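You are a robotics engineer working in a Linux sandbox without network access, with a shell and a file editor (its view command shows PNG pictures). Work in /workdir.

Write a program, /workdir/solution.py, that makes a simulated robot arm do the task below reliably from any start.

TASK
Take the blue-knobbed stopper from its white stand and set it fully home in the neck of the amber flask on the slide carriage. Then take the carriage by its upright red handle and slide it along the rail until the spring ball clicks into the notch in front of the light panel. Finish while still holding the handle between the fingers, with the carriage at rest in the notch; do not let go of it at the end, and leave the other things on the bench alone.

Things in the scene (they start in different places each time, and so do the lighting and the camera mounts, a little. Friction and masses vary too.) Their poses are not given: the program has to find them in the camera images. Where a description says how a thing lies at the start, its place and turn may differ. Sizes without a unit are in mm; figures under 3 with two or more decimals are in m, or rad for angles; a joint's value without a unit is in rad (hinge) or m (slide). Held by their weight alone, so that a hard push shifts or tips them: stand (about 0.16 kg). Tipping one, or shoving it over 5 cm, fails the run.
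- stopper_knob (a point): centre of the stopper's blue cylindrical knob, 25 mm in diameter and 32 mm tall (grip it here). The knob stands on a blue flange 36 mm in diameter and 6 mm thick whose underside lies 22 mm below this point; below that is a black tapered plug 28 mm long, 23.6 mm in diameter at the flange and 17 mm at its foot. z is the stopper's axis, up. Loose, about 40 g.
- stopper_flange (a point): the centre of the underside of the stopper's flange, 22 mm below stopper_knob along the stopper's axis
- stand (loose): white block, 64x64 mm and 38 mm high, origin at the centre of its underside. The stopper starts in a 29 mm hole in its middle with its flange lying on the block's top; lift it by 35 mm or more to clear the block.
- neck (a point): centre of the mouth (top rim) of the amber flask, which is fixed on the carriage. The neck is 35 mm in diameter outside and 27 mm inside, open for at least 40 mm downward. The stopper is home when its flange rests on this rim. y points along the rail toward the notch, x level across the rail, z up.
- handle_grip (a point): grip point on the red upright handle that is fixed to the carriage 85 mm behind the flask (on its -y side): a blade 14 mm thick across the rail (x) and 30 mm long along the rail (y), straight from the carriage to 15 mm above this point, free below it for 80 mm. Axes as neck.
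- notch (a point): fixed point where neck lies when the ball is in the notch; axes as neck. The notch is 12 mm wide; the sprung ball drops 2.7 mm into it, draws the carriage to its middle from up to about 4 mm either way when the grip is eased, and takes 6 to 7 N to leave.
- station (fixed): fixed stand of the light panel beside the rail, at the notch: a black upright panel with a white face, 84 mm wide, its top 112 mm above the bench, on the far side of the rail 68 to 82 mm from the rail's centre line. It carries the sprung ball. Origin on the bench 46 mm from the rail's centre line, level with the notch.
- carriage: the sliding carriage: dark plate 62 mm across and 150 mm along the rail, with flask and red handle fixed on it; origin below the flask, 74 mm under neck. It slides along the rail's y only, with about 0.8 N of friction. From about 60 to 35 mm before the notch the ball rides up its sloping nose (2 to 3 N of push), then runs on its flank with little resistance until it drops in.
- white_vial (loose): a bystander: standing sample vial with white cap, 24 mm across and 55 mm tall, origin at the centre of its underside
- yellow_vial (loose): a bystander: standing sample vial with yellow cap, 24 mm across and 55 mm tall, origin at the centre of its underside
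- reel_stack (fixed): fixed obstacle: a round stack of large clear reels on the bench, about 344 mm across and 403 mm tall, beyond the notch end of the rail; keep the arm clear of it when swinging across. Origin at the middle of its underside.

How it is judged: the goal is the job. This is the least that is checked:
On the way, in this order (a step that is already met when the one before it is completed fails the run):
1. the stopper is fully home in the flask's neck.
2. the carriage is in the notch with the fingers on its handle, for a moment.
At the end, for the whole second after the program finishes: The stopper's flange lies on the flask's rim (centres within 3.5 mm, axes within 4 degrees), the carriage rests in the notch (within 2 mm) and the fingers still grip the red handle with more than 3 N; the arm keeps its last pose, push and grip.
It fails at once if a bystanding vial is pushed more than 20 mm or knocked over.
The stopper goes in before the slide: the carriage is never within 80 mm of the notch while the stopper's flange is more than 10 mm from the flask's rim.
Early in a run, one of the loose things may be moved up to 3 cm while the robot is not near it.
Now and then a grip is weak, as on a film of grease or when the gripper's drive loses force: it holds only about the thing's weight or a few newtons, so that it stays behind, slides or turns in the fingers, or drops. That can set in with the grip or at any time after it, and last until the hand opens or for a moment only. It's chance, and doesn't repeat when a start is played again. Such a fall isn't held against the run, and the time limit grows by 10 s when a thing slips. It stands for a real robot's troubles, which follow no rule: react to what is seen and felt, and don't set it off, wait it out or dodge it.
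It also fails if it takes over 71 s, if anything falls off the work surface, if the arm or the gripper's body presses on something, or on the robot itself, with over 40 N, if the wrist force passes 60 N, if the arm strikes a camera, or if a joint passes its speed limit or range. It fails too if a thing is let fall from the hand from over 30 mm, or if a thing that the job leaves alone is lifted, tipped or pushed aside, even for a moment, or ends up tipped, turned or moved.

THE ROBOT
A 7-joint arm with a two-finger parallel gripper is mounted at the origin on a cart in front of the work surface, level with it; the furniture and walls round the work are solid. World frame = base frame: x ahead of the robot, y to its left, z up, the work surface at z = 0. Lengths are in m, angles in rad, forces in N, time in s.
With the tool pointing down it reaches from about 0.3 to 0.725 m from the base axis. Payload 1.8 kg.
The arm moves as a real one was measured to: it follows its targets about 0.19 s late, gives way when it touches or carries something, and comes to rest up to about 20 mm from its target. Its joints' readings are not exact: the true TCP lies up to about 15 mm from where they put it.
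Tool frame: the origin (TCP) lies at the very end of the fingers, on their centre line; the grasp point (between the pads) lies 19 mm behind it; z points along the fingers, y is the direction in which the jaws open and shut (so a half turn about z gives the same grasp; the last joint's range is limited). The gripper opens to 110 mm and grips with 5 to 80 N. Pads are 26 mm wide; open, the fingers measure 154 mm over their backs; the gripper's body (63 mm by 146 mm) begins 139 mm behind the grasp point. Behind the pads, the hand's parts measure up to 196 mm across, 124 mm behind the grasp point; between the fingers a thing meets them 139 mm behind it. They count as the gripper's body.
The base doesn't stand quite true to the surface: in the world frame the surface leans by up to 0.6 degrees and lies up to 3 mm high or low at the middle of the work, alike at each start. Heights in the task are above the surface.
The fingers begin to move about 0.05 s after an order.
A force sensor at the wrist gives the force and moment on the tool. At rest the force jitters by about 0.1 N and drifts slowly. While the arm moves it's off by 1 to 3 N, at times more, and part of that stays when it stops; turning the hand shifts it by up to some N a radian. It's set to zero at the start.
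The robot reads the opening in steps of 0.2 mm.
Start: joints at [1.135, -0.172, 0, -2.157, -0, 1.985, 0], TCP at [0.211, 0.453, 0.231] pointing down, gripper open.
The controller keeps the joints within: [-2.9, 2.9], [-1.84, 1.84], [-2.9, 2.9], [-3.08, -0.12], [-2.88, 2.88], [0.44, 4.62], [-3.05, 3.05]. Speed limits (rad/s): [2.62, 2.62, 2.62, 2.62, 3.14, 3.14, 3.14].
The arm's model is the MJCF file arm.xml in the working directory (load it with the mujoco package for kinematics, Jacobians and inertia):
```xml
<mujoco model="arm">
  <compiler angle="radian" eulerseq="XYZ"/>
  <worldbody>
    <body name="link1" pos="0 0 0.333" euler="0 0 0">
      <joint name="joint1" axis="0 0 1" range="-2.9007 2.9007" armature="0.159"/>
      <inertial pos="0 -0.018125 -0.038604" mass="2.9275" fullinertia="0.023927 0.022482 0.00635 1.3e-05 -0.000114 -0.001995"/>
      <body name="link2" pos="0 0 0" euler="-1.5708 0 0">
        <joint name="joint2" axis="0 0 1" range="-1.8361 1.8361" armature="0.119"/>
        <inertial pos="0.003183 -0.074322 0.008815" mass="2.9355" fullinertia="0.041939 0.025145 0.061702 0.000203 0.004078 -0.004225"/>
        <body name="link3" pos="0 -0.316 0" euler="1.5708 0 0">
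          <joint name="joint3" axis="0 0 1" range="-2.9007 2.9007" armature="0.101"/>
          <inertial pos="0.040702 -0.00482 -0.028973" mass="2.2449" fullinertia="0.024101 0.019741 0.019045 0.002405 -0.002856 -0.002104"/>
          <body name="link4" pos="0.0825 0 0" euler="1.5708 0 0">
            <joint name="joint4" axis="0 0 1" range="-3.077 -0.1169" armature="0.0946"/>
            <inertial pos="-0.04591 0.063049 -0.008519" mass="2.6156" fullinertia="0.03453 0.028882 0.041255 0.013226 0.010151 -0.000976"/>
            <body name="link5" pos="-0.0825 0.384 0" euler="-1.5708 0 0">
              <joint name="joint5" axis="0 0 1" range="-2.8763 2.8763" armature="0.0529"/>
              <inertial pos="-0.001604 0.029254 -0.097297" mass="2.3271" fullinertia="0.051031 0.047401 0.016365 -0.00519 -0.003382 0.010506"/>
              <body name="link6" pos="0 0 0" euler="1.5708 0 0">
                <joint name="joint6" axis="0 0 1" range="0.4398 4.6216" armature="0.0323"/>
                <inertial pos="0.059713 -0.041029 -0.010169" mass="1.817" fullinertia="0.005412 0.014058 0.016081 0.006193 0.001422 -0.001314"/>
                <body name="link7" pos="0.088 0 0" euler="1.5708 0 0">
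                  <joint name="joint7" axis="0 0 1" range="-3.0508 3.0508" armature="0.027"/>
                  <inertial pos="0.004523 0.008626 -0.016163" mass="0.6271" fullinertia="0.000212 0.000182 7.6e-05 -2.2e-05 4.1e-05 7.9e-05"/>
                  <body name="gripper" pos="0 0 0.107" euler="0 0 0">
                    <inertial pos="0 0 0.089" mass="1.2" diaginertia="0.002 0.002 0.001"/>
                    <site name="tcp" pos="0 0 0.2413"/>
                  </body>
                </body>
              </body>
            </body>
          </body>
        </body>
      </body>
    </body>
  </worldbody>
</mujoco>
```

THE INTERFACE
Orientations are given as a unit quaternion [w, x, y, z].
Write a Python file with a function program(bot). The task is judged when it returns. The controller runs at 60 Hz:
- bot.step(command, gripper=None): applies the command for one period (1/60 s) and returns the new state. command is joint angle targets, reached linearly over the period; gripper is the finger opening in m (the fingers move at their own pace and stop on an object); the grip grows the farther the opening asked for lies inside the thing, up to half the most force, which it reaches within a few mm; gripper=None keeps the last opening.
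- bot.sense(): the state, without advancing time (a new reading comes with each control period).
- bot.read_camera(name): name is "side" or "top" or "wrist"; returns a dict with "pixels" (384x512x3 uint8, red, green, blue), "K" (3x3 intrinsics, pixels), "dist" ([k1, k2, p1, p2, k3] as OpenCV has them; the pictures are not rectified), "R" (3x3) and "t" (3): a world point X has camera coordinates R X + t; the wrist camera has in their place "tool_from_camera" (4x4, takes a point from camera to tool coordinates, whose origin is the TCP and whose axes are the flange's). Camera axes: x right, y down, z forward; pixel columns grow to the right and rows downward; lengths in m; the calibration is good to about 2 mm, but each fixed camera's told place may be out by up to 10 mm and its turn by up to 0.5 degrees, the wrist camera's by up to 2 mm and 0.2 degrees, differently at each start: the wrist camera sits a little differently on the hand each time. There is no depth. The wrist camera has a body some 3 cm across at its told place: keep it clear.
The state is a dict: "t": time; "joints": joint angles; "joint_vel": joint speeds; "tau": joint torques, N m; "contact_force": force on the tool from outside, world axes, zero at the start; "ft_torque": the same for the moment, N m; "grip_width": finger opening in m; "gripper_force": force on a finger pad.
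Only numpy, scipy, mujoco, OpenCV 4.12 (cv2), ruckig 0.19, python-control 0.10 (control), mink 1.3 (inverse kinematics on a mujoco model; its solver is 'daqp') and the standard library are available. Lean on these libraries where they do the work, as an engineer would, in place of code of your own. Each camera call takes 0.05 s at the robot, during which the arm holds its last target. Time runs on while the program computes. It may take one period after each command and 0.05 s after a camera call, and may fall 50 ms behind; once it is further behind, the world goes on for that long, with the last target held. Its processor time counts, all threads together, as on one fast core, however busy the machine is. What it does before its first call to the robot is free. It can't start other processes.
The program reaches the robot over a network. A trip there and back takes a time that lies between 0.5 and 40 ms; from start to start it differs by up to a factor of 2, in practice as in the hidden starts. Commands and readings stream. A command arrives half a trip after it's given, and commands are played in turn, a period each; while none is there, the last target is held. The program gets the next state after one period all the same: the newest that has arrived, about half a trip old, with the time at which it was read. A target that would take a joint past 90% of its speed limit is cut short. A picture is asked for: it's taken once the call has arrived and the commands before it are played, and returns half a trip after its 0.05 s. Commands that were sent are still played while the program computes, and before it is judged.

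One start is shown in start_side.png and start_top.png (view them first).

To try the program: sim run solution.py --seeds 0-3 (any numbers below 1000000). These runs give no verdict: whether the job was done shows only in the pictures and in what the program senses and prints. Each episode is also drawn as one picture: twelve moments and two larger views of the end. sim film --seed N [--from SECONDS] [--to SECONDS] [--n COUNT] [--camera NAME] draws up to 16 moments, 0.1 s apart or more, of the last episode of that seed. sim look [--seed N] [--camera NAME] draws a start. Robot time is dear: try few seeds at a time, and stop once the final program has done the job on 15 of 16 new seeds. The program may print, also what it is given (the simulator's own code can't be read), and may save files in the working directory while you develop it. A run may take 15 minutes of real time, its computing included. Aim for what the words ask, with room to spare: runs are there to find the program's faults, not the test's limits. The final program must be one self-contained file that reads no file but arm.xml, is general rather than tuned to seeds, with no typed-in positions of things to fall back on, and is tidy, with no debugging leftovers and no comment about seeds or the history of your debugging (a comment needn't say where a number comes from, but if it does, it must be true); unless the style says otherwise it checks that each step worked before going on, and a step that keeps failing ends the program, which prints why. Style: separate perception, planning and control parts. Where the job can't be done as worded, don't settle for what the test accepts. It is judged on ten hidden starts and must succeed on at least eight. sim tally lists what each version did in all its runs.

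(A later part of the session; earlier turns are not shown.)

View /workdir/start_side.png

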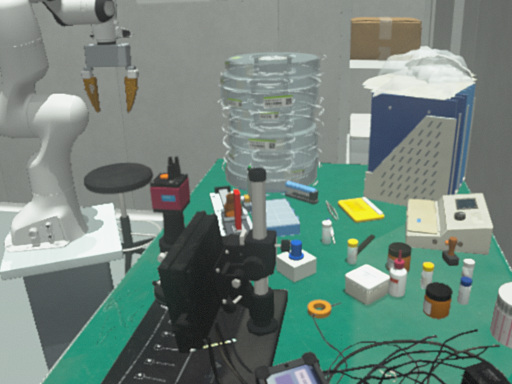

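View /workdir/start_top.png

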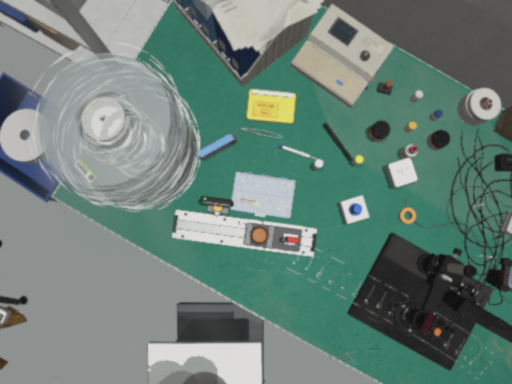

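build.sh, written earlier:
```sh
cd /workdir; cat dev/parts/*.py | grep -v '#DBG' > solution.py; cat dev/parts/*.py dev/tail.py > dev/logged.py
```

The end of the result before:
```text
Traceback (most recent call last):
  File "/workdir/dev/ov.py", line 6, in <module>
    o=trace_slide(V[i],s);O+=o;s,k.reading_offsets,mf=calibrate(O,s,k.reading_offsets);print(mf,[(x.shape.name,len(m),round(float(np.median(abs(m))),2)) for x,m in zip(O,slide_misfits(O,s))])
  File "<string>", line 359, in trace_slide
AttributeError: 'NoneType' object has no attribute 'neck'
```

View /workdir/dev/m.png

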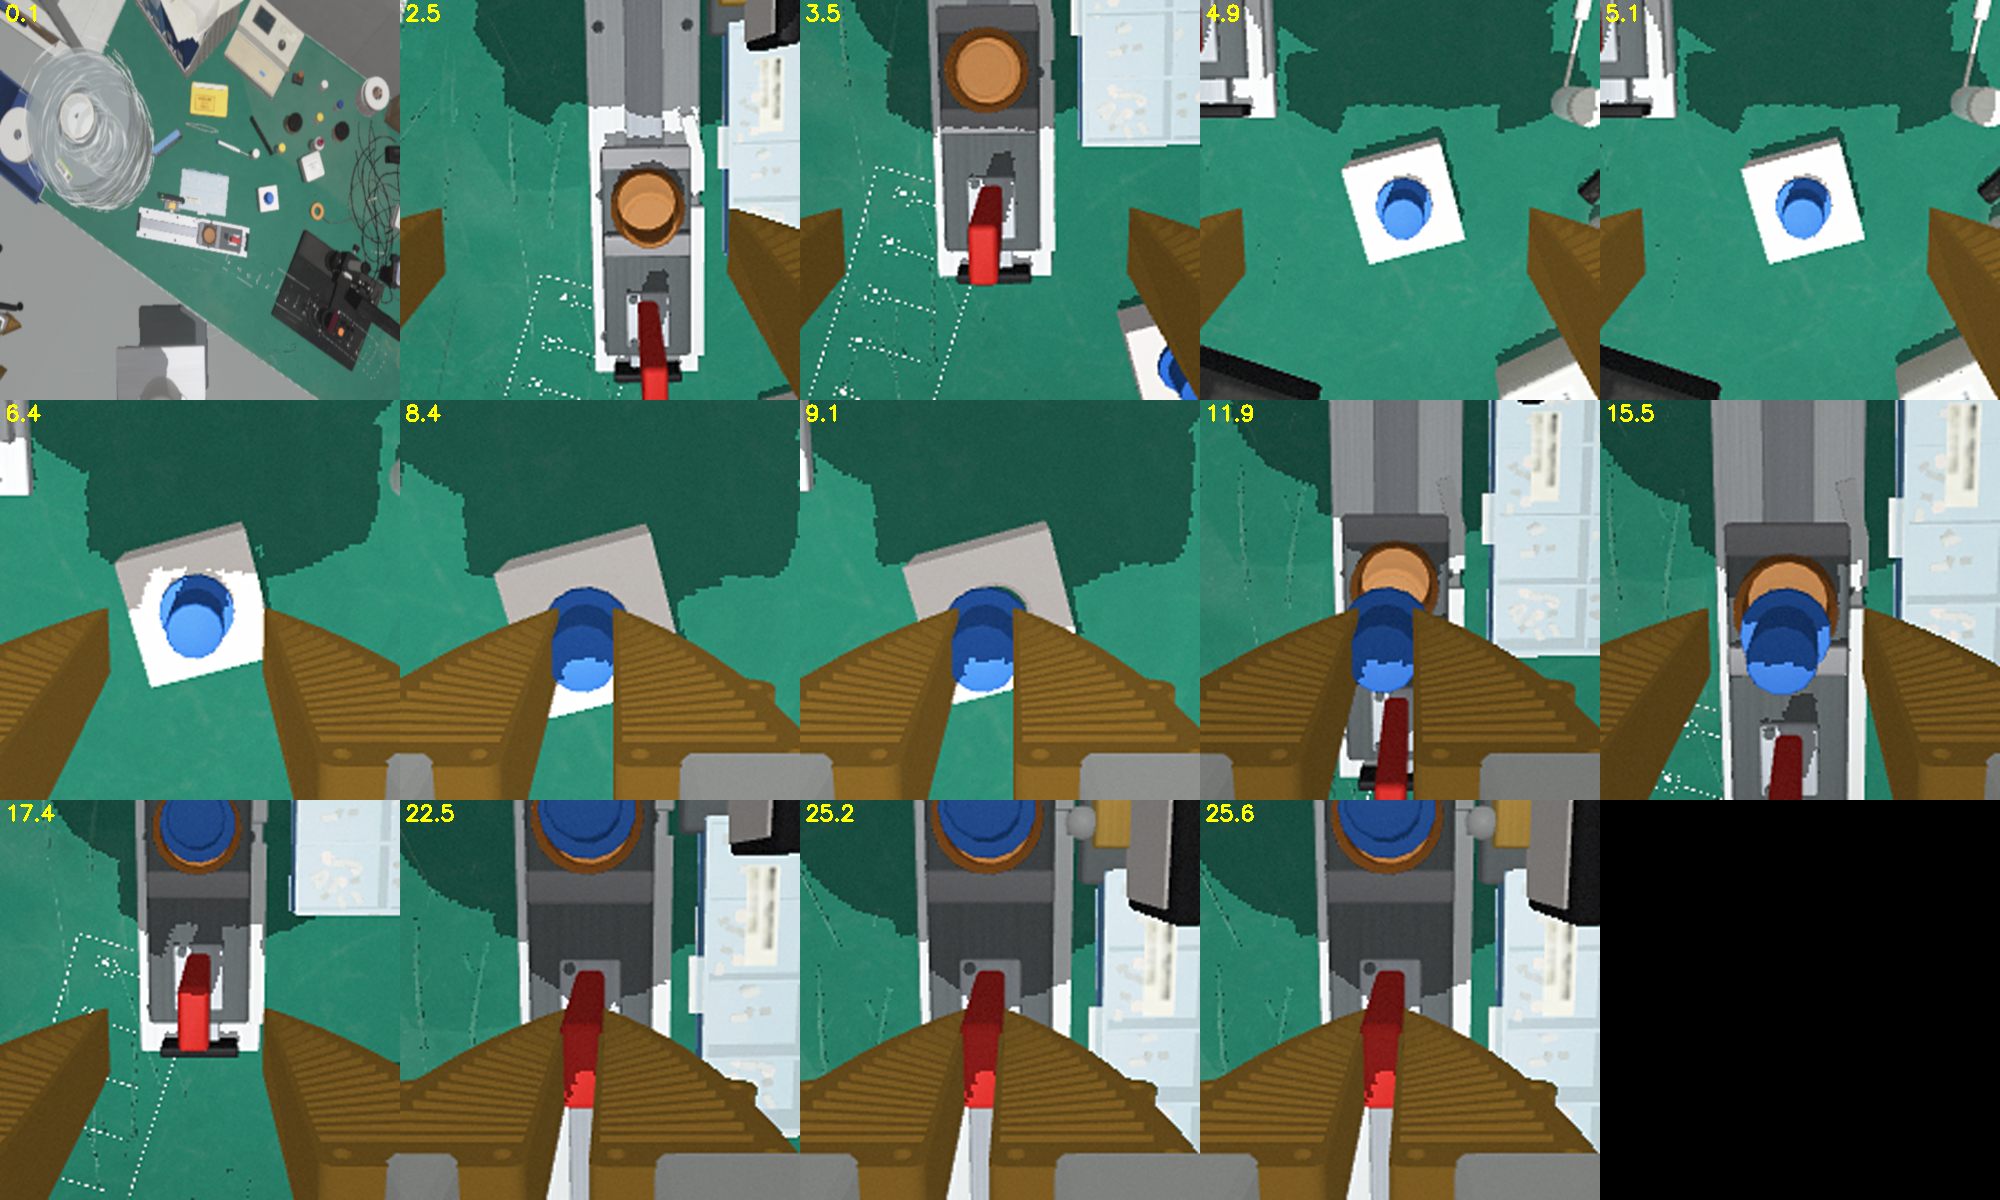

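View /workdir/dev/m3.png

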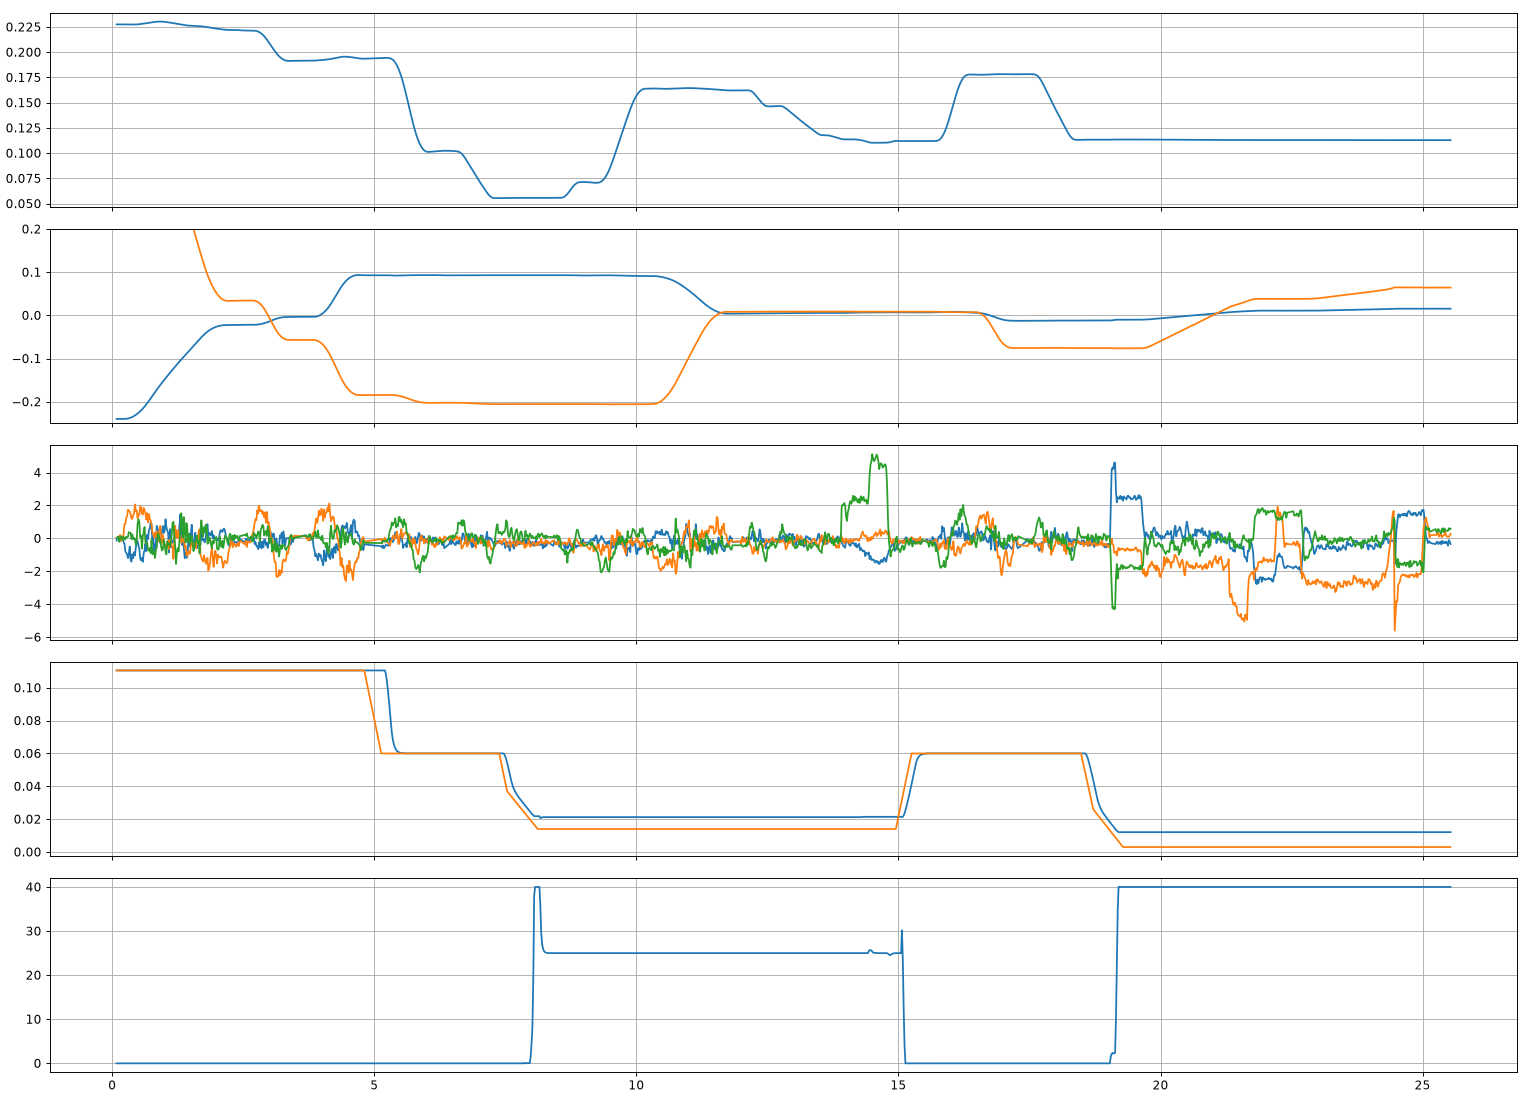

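```bash
cd /workdir; sed -i 's/s=spot_slide(V\[1\]);/s=spot_slide(V[1]) or spot_slide(V[0]);print([V[1].blobs(x,.06) for x in (FLASK,HANDLE,HOLDER)]);/' dev/ov.py; python dev/ov.py dev/logs/223014578.pkl
```

View /workdir/dev/m.png

```text
[[Blob(centre=array([ 0.788, -0.172,  0.06 ]), width=0.0060834789276123045, length=0.024146121978759767), Blob(centre=array([ 0.778, -0.171,  0.06 ]), width=0.007907053470611573, length=0.027263452529907226), Blob(centre=array([ 0.799, -0.173,  0.06 ]), width=0.0070326652526855465, length=0.04522240829467773), Blob(centre=array([ 0.445, -0.152,  0.06 ]), width=0.047082439422607425, length=0.04985456085205078), Blob(centre=array([ 0.788, -0.172,  0.06 ]), width=0.041061256408691404, length=0.06777191925048828), Blob(centre=array([ 0.759, -0.165,  0.06 ]), width=0.039721736907958986, length=0.10445785522460938), Blob(centre=array([0.508, 0.   , 0.06 ]), width=0.01496335220336914, length=0.020990148544311523)], [Blob(centre=array([ 0.44 , -0.283,  0.06 ]), width=0.017245113372802736, length=0.037920581817626954)], [Blob(centre=array([ 0.783, -0.179,  0.06 ]), width=0.06528221130371094, length=0.11224097442626953), Blob(centre=array([0.507, 0.   , 0.06 ]), width=0.016182235717773438, length=0.021099824905395508)]]
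0.6225041059917871 [('flask', 134, 0.5), ('handle', 76, 0.27), ('ball holder', 60, 0.62)]
0.8368582077775397 [('flask', 134, 0.37), ('handle', 76, 0.2), ('ball holder', 60, 0.27), ('flask', 158, 0.3), ('handle', 80, 0.84), ('ball holder', 60, 0.18)]
1.3654067639048253 [('flask', 134, 0.39), ('handle', 76, 0.22), ('ball holder', 60, 0.37), ('flask', 158, 0.27), ('handle', 80, 1.37), ('ball holder', 60, 0.19), ('flask', 136, 0.35), ('handle', 68, 0.21), ('ball holder', 72, 0.3)]
```

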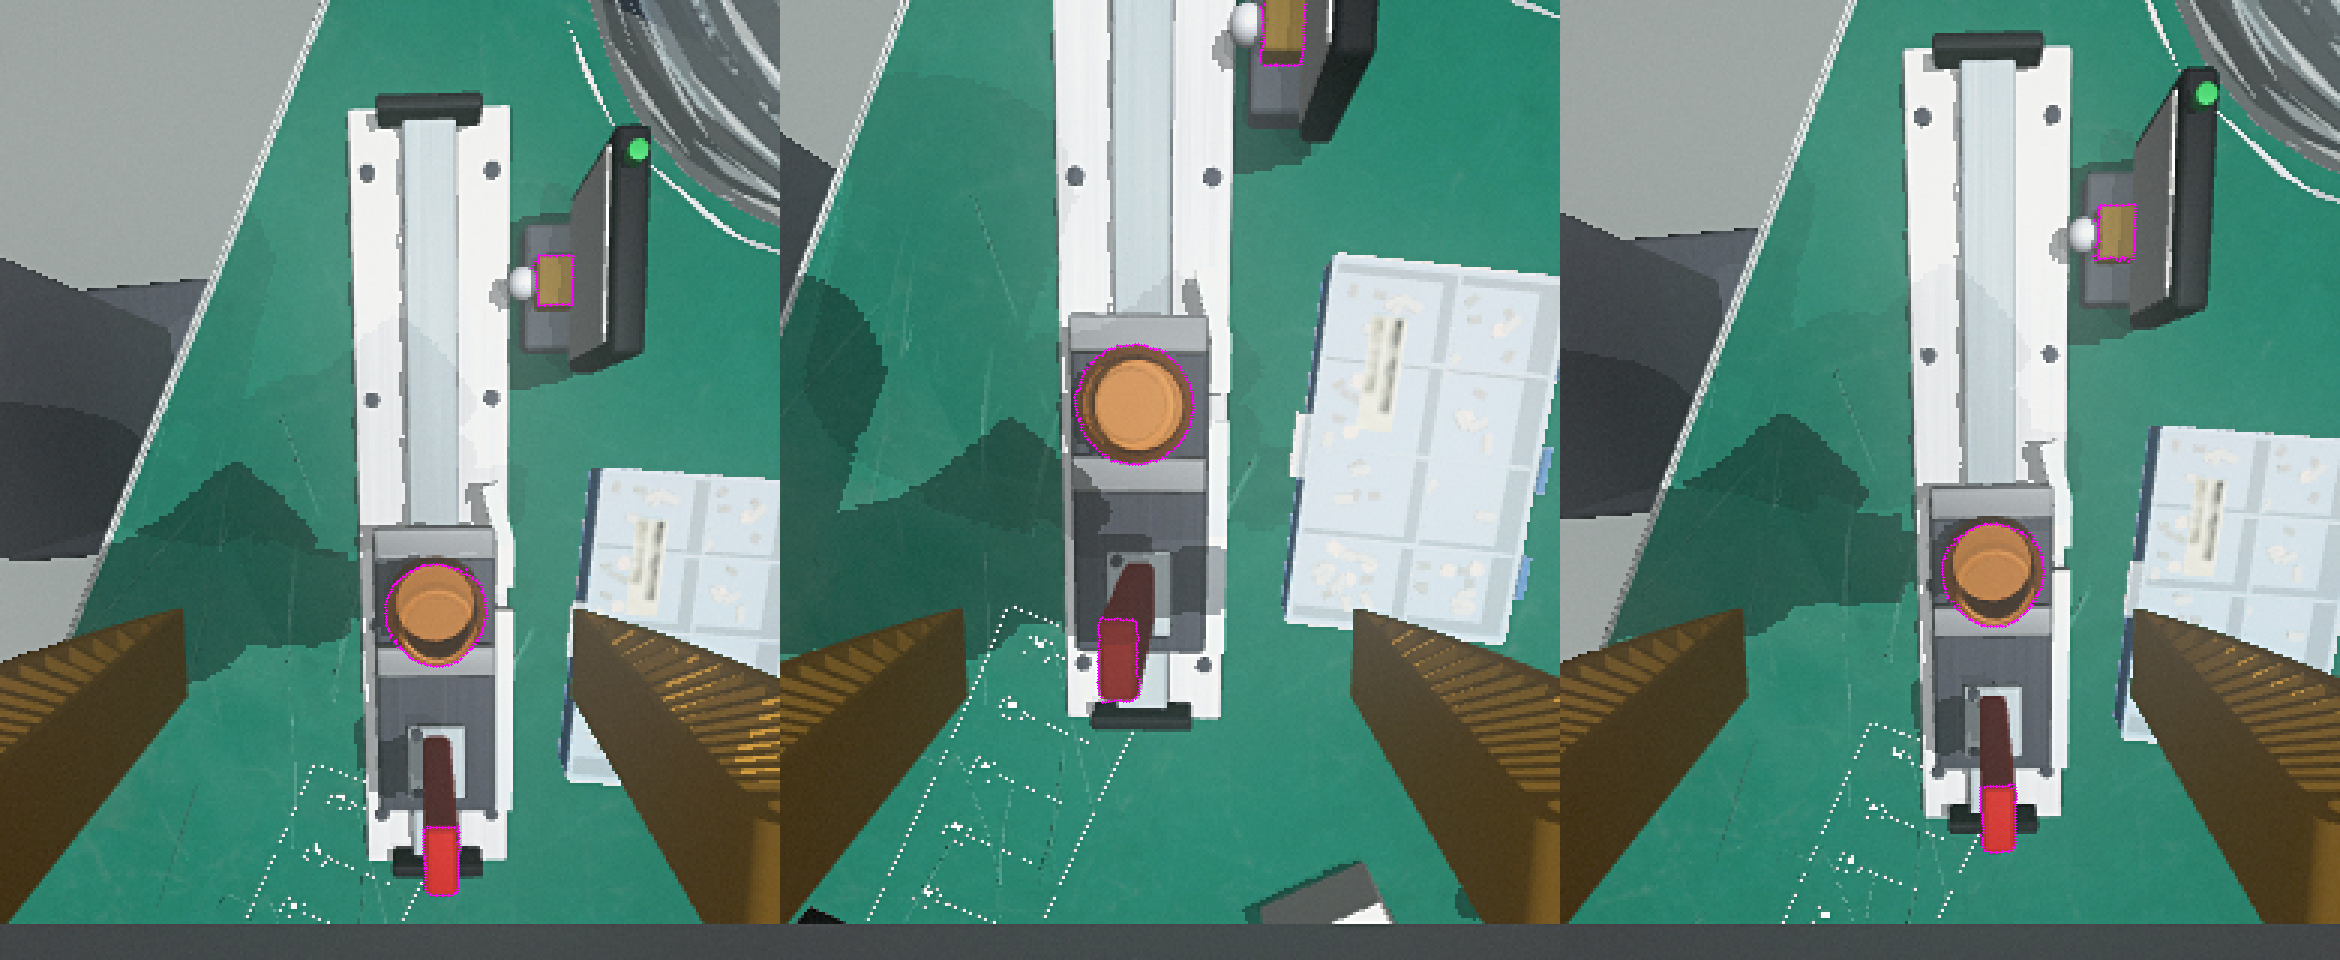

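```bash
cd /workdir; mkdir -p dev/wr; time (for s in $(seq 0 99); do p=$(sim look --seed $s --camera wrist | awk '{print $2}'); mv $p dev/wr/$s.png; done;  for s in $(seq 30 99); do p=$(sim look --seed $s --camera top | awk '{print $2}'); mv $p dev/tops/$s.png; done); python -c "
import cv2,numpy as np
ims=[cv2.imread(f'dev/wr/{i}.png') for i in range(100)]
T=[]
for i,im in enumerate(ims):
    h=cv2.cvtColor(im,cv2.COLOR_BGR2HSV);m=lambda a,v,u:np.median(a[v-4:v+4,u-4:u+4].reshape(-1,3),0).astype(int)
    T.append(np.r_[i,m(h,260,150),m(h,260,345),m(h,120,120),m(h,350,256),m(h,200,470),m(h,60,345)])
    cv2.putText(im,str(i),(5,50),0,2,(0,0,255),3)
T=np.array(T);np.set_printoptions(linewidth=200);print(np.percentile(T,[0,5,50,95,100],axis=0).astype(int));print(T[np.argsort(T[:,2]+T[:,5])[:10]])
cv2.imwrite('dev/m.png',np.vstack([np.hstack([cv2.resize(x,(192,144),interpolation=3) for x in ims[10*i:10*i+10]]) for i in range(10)]))
"
```

View /workdir/dev/m.png

```text
[[  0  17  85  51  17 124  50  45   7 136  90   7  58  82 159  84 110  96  39]
 [  4  18 123  53  18 135  54  72  10 140  90  11  61  82 166 100 110 112  43]
 [ 49  19 185  66  19 185  66  87  15 158 100  21  74  83 177 121 110 175  55]
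 [ 94  20 194  88  20 193  82  95  23 175 105  29 108  84 181 137 111 183  72]
 [ 99  20 197 125  20 200 115  99  28 182 107  36 143  84 183 157 111 188 100]]
[[ 49  18 105  70  18 133  66  92  22 174 100  24  69  83 177 130 110 126  64]
 [ 16  18 128  65  18 124  65  86  13 159  98  23  66  83 166 128 110  98  61]
 [ 66  19 122  66  19 130  64  90  17 165  99  24  65  83 173 127 110 109  61]
 [  9  18 124  65  18 136  69  81  12 154 100  16  64  83 171 120 111 113  55]
 [ 56  18 121  78  18 141  92  96  24 170 106  28  92  84 166 122 111 113  72]
 [ 15  17 124  66  18 138  60  85  12 152 100  23  68  83 177 131 110 147  50]
 [ 91  18 126  77  19 136  77  78  12 171 101  23  79  83 174 131 111 111  68]
 [ 42  18 124  71  19 142  70  86  12 167 103  27  74  84 179 132 111 113  63]
 [ 19  18  85  82  19 182  70  95  19 176 100  22  81  83 175 126 110 174  59]
 [ 69  18 124  64  19 146  62  93  19 150 104  21  63  83 159 111 110 143  56]]

real	11m48.030s
user	0m11.239s
sys	0m3.521s
```

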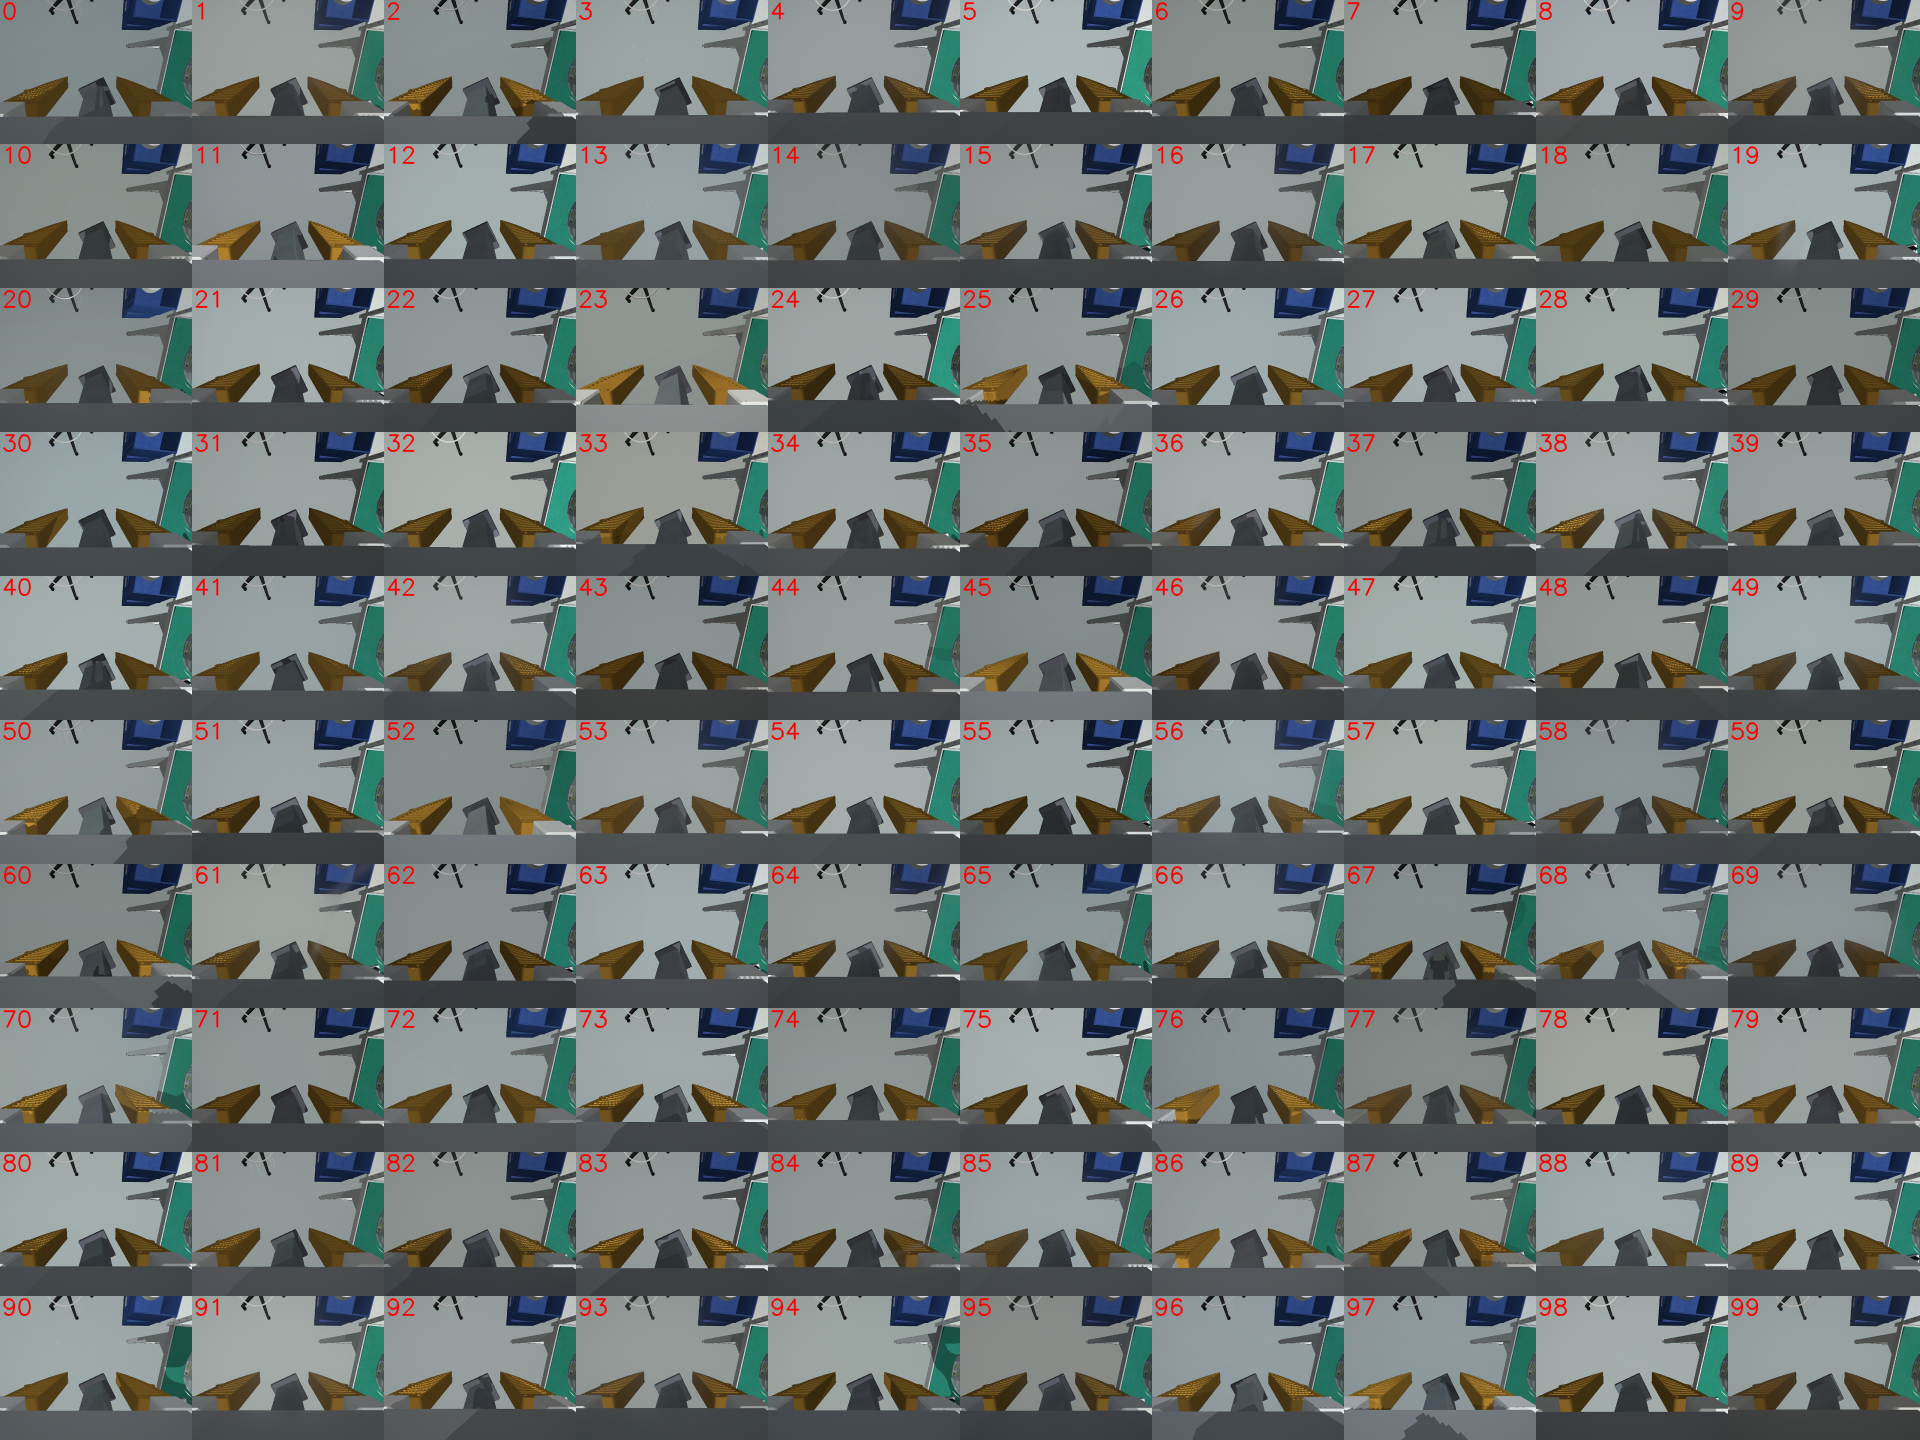

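```bash
cd /workdir; cat > dev/stats.py <<'E'
import pickle,sys,glob
exec(open('solution.py').read())
np.set_printoptions(precision=2,suppress=True,linewidth=200)
HANDLE=Shape('handle',(-8,5),60,HANDLE.parts)
for f in sorted(glob.glob('dev/logs/*.pkl'))[1:]:
    log,pics=pickle.load(open(f,'rb'));k=Kinematics();V=[View(c,s,k) for n,c,s in pics];s=spot_slide(V[1]);O=[]
    for i in (1,2):
        O+=trace_slide(V[i],s);s,k.reading_offsets,mf=calibrate(O,s,k.reading_offsets)
    its=[(sh,[(V[i],s.notch if sh is HOLDER else s.neck) for i in (1,2)]) for sh in (FLASK,HANDLE,HOLDER)]
    if len(V)>8:
        c=spot_stopper_near(V[5],np.array([.5,-.4,.06]),.15);its.append((STOPPER,[(V[5],locate_stopper([V[5]],pose_of(c),(.02,.02,.005),(.005,.005)))]))
        its.append((STOPPER,[(V[10],shifted(s.neck,UP*.022))]))
    out=[]
    for sh,vs in its:
        I=[]
        for v,p in vs: I.append(v.hsv[(cv2.erode(v.silhouette(sh.parts,p),np.ones((5,5)))>0)&(v.hidden==0)])
        I=np.concatenate(I).astype(float);H=(I[:,0]+30)%180-30
        out.append(f"H{np.percentile(H,1):.0f}..{np.percentile(H,99):.0f} S{np.percentile(I[:,1],2):.0f} C{np.percentile(I[:,1]*I[:,2]/255,2):.0f}".ljust(22))
    h=V[2].hsv.astype(float)[(V[2].silhouette([box((-.03,.03),(-.1,.03),(-.06,))],s.neck)>0)&(V[2].silhouette(FLASK.parts+HANDLE.parts,s.neck,3)==0)]
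    print(f[-13:],*out,'bg H',np.median(h[:,0]),'S',np.percentile(h[:,1],99),'C',np.percentile(h[:,1]*h[:,2]/255,99).round(),round(mf,2))
R=[]
for i in range(100):
    im=cv2.imread(f'dev/wr/{i}.png').astype(float);a=im[...,2]-im[...,0];r=[]
    for u0,sg in ((180,1),(311,-1)):
        sub=a[195:245,u0-14:u0+15][:,::sg];m=np.clip((sub-np.median(sub[:4]))/(np.median(sub[22:28,2:6])-np.median(sub[:4])),0,1)>.5
        e=m[18:30].sum(1).mean();c=int(e)-3;top=np.argmax(m[:,c-2:c+1],0).mean()
        r+=[u0+sg*(e-14.5),195+top]
    R.append(r)
R=np.array(R);X=np.c_[(R[:,0]+R[:,2])/2,R[:,2]-R[:,0],(R[:,1]+R[:,3])/2];print(X.mean(0),X.std(0),X.min(0),X.max(0));print(X[2:13].T)
v=V[1];print(cv2.projectPoints(place(np.linalg.inv(v.mount),[[0,0,0],[.013,-.0553,0],[.013,.0553,0],[-.013,.0553,0]]),np.zeros(3),np.zeros(3),v.K,v.dist)[0][:,0])
E
OMP_NUM_THREADS=1 python dev/stats.py
```

```text
222881116.pkl H13..23 S79 C55        H-1..3 S195 C77        H20..25 S139 C50       H108..110 S181 C82     H108..110 S170 C68     bg H 105.0 S 38.0 C 13.0 0.25
222882951.pkl H13..16 S169 C47       H-0..3 S203 C57        H19..30 S109 C45       H109..111 S188 C82     H108..111 S160 C60     bg H 107.0 S 47.0 C 19.0 0.27
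222883507.pkl H11..16 S123 C29       H-1..3 S142 C45        H19..27 S90 C27        H108..110 S151 C54     H108..110 S167 C63     bg H 95.0 S 39.0 C 18.0 0.24
222991592.pkl H13..15 S158 C46       H-2..3 S203 C66        H20..28 S137 C39       H108..111 S196 C62     H108..110 S178 C75     bg H 111.0 S 43.0 C 23.0 0.21
222991649.pkl H12..21 S114 C48       H-1..3 S200 C63        H19..27 S144 C43       H108..110 S186 C66     H108..110 S188 C61     bg H 105.0 S 31.0 C 9.0 0.23
222994534.pkl H12..16 S133 C33       H-2..4 S183 C53        H20..30 S131 C42       H102..111 S155 C63     H108..110 S180 C58     bg H 105.0 S 34.0 C 13.0 0.24
222998470.pkl H12..16 S131 C42       H-1..3 S198 C67        H20..29 S121 C51       H109..111 S189 C72     H107..111 S180 C73     bg H 105.0 S 48.0 C 16.0 0.25
223014578.pkl H12..16 S67 C19        H0..5 S82 C24          H20..23 S80 C25        bg H 102.0 S 36.0 C 15.0 0.3
223063726.pkl H12..15 S179 C52       H0..2 S204 C64         H19..21 S152 C45       H108..110 S197 C96     H109..110 S193 C80     bg H 113.0 S 36.0 C 16.0 0.31
223071347.pkl H13..17 S143 C34       H-2..4 S185 C52        H19..29 S125 C51       H108..111 S190 C66     H108..110 S178 C68     bg H 105.0 S 50.0 C 19.0 0.21
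223072794.pkl H13..15 S140 C50       H-1..3 S188 C77        H20..23 S153 C73       H105..109 S152 C83     H108..110 S184 C78     bg H 97.0 S 28.0 C 12.0 0.21
[244.54 128.85 203.23] [0.9  0.57 1.1 ] [242.54 127.67 200.83] [246.83 130.   205.67]
[[245.25 244.67 244.67 245.33 245.46 244.   244.   245.88 243.25 245.75 244.38]
 [128.5  129.67 127.67 128.33 129.92 129.   129.   129.25 128.5  128.33 129.75]
 [204.83 203.33 202.17 201.17 204.   203.83 203.83 203.   204.17 204.83 203.  ]]
[[245.77 216.35]
 [180.3  201.55]
 [311.02 201.55]
 [309.79 230.83]]
```

```bash
cd /workdir; python - <<'E'
import sys;sys.path.insert(0,'dev');from ed import sub
sub('0_head.py',('''    def dynamics(self''','''    def reach(self, pose, joints):
        """Joint angles for a pose that may be turned far from the present one, or None."""
        azimuth = np.arctan2(pose[1, 3], pose[0, 3])
        wrist = (azimuth - np.arctan2(pose[1, 0], pose[0, 0]) + np.pi) % (2 * np.pi) - np.pi
        start = np.array([azimuth, 0.0, joints[2], -2.1, 0.0, 2.1, np.clip(wrist, -2.7, 2.7)])
        solution = self.solve(pose, start, iterations=15)
        low, high = self.model.jnt_range.T
        within_limits = np.all((solution > low + 0.25) & (solution < high - 0.25))
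        wrist_bent = solution[5] < np.pi - 0.3
        exact = np.abs(self.tool_pose(solution) - pose).max() < 1e-3
        return solution if exact and within_limits and wrist_bent else None

    def dynamics(self'''),
('''class Kinematics:''','''def turn_between(start, goal):
    return Rotation.from_matrix(goal[:3, :3] @ start[:3, :3].T).as_rotvec()


class Kinematics:'''))
p='dev/parts/1_perception.py';s=open(p).read()
a=s.index("def fit(misfits")
s=s[:a]+'''GOOD_FIT = 0.8      # pixels


def fit(outlines, misfit, prior, spread, start=None):
    """The parameters that best explain the outlines, and each outline's mean misfit.

    `misfit(outline, parameters)` is in pixels; `prior` and `spread` say what is known already.
    Neighbouring points err together, so an outline counts as a few dozen measurements only.
    """
    prior, spread = np.asarray(prior, float), np.asarray(spread, float)

    def softened(parameters):
        return [m / (1 + (m / 0.7) ** 2) ** 0.25 for m in (misfit(o, parameters) for o in outlines)]

    def residuals(scaled):
        return np.concatenate([m * np.sqrt(30 / len(m)) / 0.35 for m in softened(prior + scaled * spread)] + [scaled])

    scaled = np.zeros(len(prior)) if start is None else (start - prior) / spread
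    best = prior + spread * least_squares(residuals, scaled, ftol=1e-3, xtol=1e-4, max_nfev=25).x
    return best, [np.abs(m).mean() for m in softened(best)]


def fit_agreeing(outlines, misfit, prior, spread, start=None):
    """As `fit`, but drops outlines that disagree. Returns the parameters and the shapes still used."""
    outlines = list(outlines)
    while outlines:
        best, misfits = fit(outlines, misfit, prior, spread, start)
        if max(misfits) < GOOD_FIT:
            return best, {o.shape for o in outlines}
        del outlines[np.argmax(misfits)]
    return None, set()


@dataclass
class Slide:
    """The carriage on its rail: the neck's frame, and the way left to the notch."""
    neck: np.ndarray
    travel: float

    @property
    def along(self):
        return self.neck[:3, 1]

    @property
    def notch(self):
        return shifted(self.neck, self.along * self.travel)

    @property
    def bench_height(self):
        return self.neck[2, 3] - NECK_HEIGHT

    def advanced(self, distance):
        return Slide(shifted(self.neck, self.along * distance), self.travel - distance)

    def frame_of(self, shape):
        return self.notch if shape is HOLDER else self.neck


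def spot_slide(view):
    """A first guess from an amber disc, a red blade behind it and a yellow block beside the way."""
    flasks = [b for b in view.blobs(FLASK, NECK_HEIGHT - 0.035) if 0.030 < b.width and b.length < 0.075]
    handles = [b for b in view.blobs(HANDLE, NECK_HEIGHT) if 0.015 < b.length < 0.090]
    holders = [b for b in view.blobs(HOLDER, NECK_HEIGHT + HOLDER_CENTRE[2]) if 0.010 < b.length < 0.040]
    guesses = []
    for flask, handle in itertools.product(flasks, handles):
        ahead = (flask.centre - handle.centre)[:2]
        neck = pose_of([*flask.centre[:2], NECK_HEIGHT], turn(UP * np.arctan2(-ahead[0], ahead[1])))
        for holder in holders:
            across, travel, _ = place(np.linalg.inv(neck), holder.centre)
            doubt = max(abs(np.linalg.norm(ahead) + HANDLE_GRIP[1]) / 0.020, abs(across - HOLDER_CENTRE[0]) / 0.030)
            if doubt < 1 and 0.06 < travel < 0.35:
                guesses.append((doubt, Slide(neck, travel)))
    return min(guesses, key=lambda guess: guess[0])[1] if guesses else None


def trace_slide(view, slide):
    outlines = (view.trace(FLASK, slide.neck, behind=(STOPPER, HANDLE)),
                view.trace(HANDLE, slide.neck),
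                view.trace(HOLDER, slide.notch))
    return [outline for outline in outlines if outline]


def calibrate(outlines, guess, offsets):
    """The slide and the joint readings' offsets, fitted together to several views; or None."""
    def unpack(p):
        return Slide(pose_of(p[:3], turn(p[3:6] * (1, 1, 0)) @ turn(UP * p[5])), p[6])

    yaw = np.arctan2(-guess.along[0], guess.along[1])
    start = np.r_[guess.neck[:3, 3], 0, 0, yaw, guess.travel, offsets]
    prior = np.r_[start[:2], NECK_HEIGHT, start[3:7], np.zeros(7)]
    spread = np.r_[0.02, 0.02, 0.004, 0.006, 0.006, 0.1, 0.03, np.full(7, 0.012)]
    best, shapes = fit_agreeing(outlines, lambda o, p: o.misfit(unpack(p).frame_of(o.shape), p[7:]),
                                prior, spread, start)
    return (unpack(best), best[7:]) if shapes == {FLASK, HANDLE, HOLDER} else None


def relocate_slide(view, slide):
    """The slide from one close view, or None. Only the carriage's travel is much in doubt."""
    def unpack(p):
        return Slide(slide.neck @ pose_of(p[:3]), slide.travel - p[1] + p[3])

    best, shapes = fit_agreeing(trace_slide(view, slide), lambda o, p: o.misfit(unpack(p).frame_of(o.shape)),
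                                np.zeros(4), (0.003, 0.02, 0.001, 0.003))
    return unpack(best) if shapes & {FLASK, HANDLE} else None


def stopper_blobs(view, height):
    """Centres of the blue patches that are about the stopper's size."""
    return [b.centre for b in view.blobs(STOPPER, height) if 0.024 < b.width and b.length < 0.060]


def spot_stopper_on_stand(view):
    """A first guess at the knob's centre: the blue patch with the most white round it."""
    def whiteness(centre):
        outer, inner = (view.silhouette([ring(radius, 0.0)], pose_of(centre)) > 0 for radius in (0.029, 0.022))
        _, saturation, value = view.hsv[outer & ~inner].T
        return np.mean((saturation < 60) & (value > 70))

    centres = [c for c in stopper_blobs(view, KNOB_ON_STAND) if np.hypot(*c[:2]) < REACH]
    best = max(centres, key=whiteness, default=None)
    return best if best is not None and whiteness(best) > 0.4 else None


def spot_stopper_near(view, point, within):
    best = min(stopper_blobs(view, point[2]), key=lambda c: np.linalg.norm(c - point), default=None)
    return best if best is not None and np.linalg.norm(best - point) < within else None


def fit_stopper(outlines, guess, shift_spread, tilt_spread):
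    """The stopper's pose near `guess`, and its misfit. The spreads are along the guess's axes."""
    def unpack(p):
        return guess @ pose_of(p[:3], turn([p[3], p[4], 0]))

    best, misfits = fit(outlines, lambda o, p: o.misfit(unpack(p)), np.zeros(5), (*shift_spread, *tilt_spread))
    return unpack(best), max(misfits)


def locate_stopper(views, guess, shift_spread, tilt_spread):
    """The stopper's pose near `guess`, or None."""
    outlines = [view.trace(STOPPER, guess) for view in views]
    if not all(outlines):
        return None
    pose, misfit = fit_stopper(outlines, guess, shift_spread, tilt_spread)
    return pose if misfit < GOOD_FIT else None


def locate_fallen_stopper(views, knob):
    """The stopper's pose whichever way up it is, from views on either side of it; or None."""
    outlines = [view.trace(STOPPER, pose_of(knob)) for view in views]
    if not all(outlines):
        return None
    upright = fit_stopper(outlines, pose_of(knob), (0.02, 0.02, 0.05), (0.02, 0.02))
    axes = [turn(UP * azimuth) @ turn([np.pi / 2, 0, 0]) for azimuth in np.arange(6) * np.pi / 3]
    others = [fit_stopper(outlines, pose_of(upright[0][:3, 3], a), (0.01,) * 3, (0.5, 0.5))
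              for a in (*axes, np.eye(3), turn([np.pi, 0, 0]))]
    other = min(others, key=lambda result: result[1])
    pose, misfit = upright if upright[1] < other[1] + 0.05 else other
    return pose if misfit < GOOD_FIT else None


class BenchMap:
    """How much bare mat there is round each place, from the top camera."""

    CELL = 0.005
    BULKY = 0.11        # things of this radius or more, such as the reel stack, are taken to be tall

    def __init__(self, view):
        mat = cv2.medianBlur(cv2.inRange(view.hsv, (68, 60, 20), (94, 255, 255)), 5)
        ticks = np.arange(-1, 1, self.CELL)
        cells = np.stack(np.broadcast_arrays(ticks[:, None], ticks[None, :], 0.0), axis=-1)
        pixels = view.pixels_of(cells.reshape(-1, 3)).reshape(*cells.shape[:2], 2).astype(np.float32)
        mat = cv2.remap(mat, pixels, None, cv2.INTER_NEAREST) > 0
        mat[ticks < 0] = False
        bench = cv2.fillConvexPoly(np.zeros(mat.shape, np.uint8), cv2.convexHull(cv2.findNonZero(mat.view(np.uint8))), 1)
        cores = self.depth_within(~mat) > self.BULKY
        self.to_anything = self.depth_within(mat)
        self.to_tall = self.depth_within(~(cores & (self.depth_within(bench) > self.BULKY / 2))) - self.BULKY

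    def depth_within(self, mask):
        return cv2.distanceTransform(mask.astype(np.uint8), cv2.DIST_L2, 5) * self.CELL

    def room(self, points):
        """Level distances from the points to anything at all, and to tall things."""
        rows, columns = np.clip((points[:, :2] + 1) / self.CELL, 0, len(self.to_tall) - 1).astype(int).T
        return self.to_anything[rows, columns], self.to_tall[rows, columns]

'''
open(p,'w').write(s)
sub('0_head.py',("from collections","import itertools\nfrom collections"))
sub('1_perception.py',("@dataclass(frozen=True)\nclass Shape","@dataclass(frozen=True, eq=False)\nclass Shape"),
("    name: str\n",""),("    saturation: int         # the least\n","    saturation: int         # the least, low enough for a hazy lens\n    chroma: int             # the least spread between the red, green and blue values\n"),
('Shape("stopper", (103, 122), 120,         #','Shape((102, 122), 70, 28,                 #'),
('Shape("flask", (7, 27), 80,                 #','Shape((6, 30), 40, 11,                      #'),
('Shape("handle", (-8, 5), 120,              #','Shape((-10, 6), 45, 13,                    #'),
('Shape("ball holder", (17, 32), 70,         #','Shape((16, 33), 45, 14,                    #'),
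("STAND_HEIGHT = 0.038\n","KNOB_ON_STAND = 0.038 + KNOB_OVER_FLANGE\n"),
("        self.K, self.dist =","        red, green, blue = cv2.split(self.pixels)\n        self.chroma = self.hsv[..., 2] - cv2.min(cv2.min(red, green), blue)\n        self.K, self.dist ="),
("shape.saturation, 20)","shape.saturation, 0)"),("((mask > 0) & (self.hidden == 0))","((mask > 0) & (self.chroma >= shape.chroma) & (self.hidden == 0))"),
('''        in_camera = np.linalg.inv(self.camera_pose()) @ pose
        for part in parts:
            pixels = cv2.projectPoints(place(in_camera, part), np.zeros(3), np.zeros(3), self.K, self.dist)[0]
            cv2.fillConvexPoly(mask, cv2.convexHull(np.rint(pixels).astype(np.int32)), 1)
''','''        for part in parts:
            corners = np.rint(self.pixels_of(place(pose, part))).astype(np.int32)
            cv2.fillConvexPoly(mask, cv2.convexHull(corners), 1)
'''),
("    def at_height(",'''    def pixels_of(self, points):
        in_camera = place(np.linalg.inv(self.camera_pose()), points)
        return cv2.projectPoints(in_camera, np.zeros(3), np.zeros(3), self.K, self.dist)[0][:, 0]

    def at_height('''),
("hidden = hidden | cv2.dilate(self.colour_mask(other), np.ones((5, 5), np.uint8))","solid = cv2.erode(self.colour_mask(other), np.ones((3, 3), np.uint8))\n            hidden = hidden | cv2.dilate(solid, np.ones((7, 7), np.uint8))"))
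E
sh dev/build.sh; cat > dev/t_top.py <<'E'
exec(open('dev/parts/0_head.py').read()+open('dev/parts/1_perception.py').read())
import pickle,time
np.set_printoptions(precision=3,suppress=True,linewidth=170)
d=pickle.load(open('dev/p0.pkl','rb'));k=Kinematics();R=[];T=[]
for i in range(100):
    p=dict(d['top']);p['pixels']=cv2.imread(f'dev/tops/{i}.png')[:,:,::-1].copy();v=View(p,{'joints':np.zeros(7)},k)
    s=spot_slide(v);c=spot_stopper_on_stand(v)
    if s is None or c is None: print(i,s,c);continue
    b=min(v.blobs(STOPPER,.06),key=lambda b:np.linalg.norm(b.centre-c));f=min(v.blobs(FLASK,.062),key=lambda b:np.linalg.norm(b.centre-s.neck[:3,3]));h=min(v.blobs(HOLDER,.036),key=lambda b:np.linalg.norm(b.centre-place(s.notch,HOLDER_CENTRE)));r=min(v.blobs(HANDLE,.097),key=lambda b:np.linalg.norm(b.centre-place(s.neck,HANDLE_GRIP)))
    R.append([*s.neck[:2,3],np.degrees(np.arctan2(-s.along[0],s.along[1])),s.travel,*c[:2],b.width,b.length,f.width,f.length,h.length,r.length,np.linalg.norm((r.centre-f.centre)[:2]),place(np.linalg.inv(s.neck),h.centre)[0]])
    if i in (0,10,17,25,23,6):
        t=time.time();m=BenchMap(v);print(time.time()-t);im=np.dstack([np.clip(m.to_anything*4000,0,255),(m.to_anything>0)*80,(m.to_tall<0)*255]).astype(np.uint8)[::-1,::-1][:220,60:340];T.append(cv2.resize(im,None,fx=2,fy=2,interpolation=0))
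print(np.percentile(R,[0,50,100],axis=0))
cv2.imwrite('dev/m.png',np.vstack([np.hstack(T[:3]),np.hstack(T[3:])]))
E
OMP_NUM_THREADS=1 python dev/t_top.py
```

View /workdir/dev/m.png

```text
0.37996888160705566
0.14882612228393555
0.126173734664917
0.13425898551940918
0.09537434577941895
0.10308098793029785
[[  0.394  -0.208 -12.17    0.106   0.456  -0.448   0.027   0.029   0.04    0.042   0.022   0.031   0.084   0.052]
 [  0.45   -0.138  -5.855   0.154   0.519  -0.392   0.029   0.032   0.045   0.045   0.024   0.034   0.086   0.057]
 [  0.482  -0.073   0.677   0.196   0.568  -0.324   0.032   0.034   0.046   0.048   0.027   0.042   0.089   0.062]]
```

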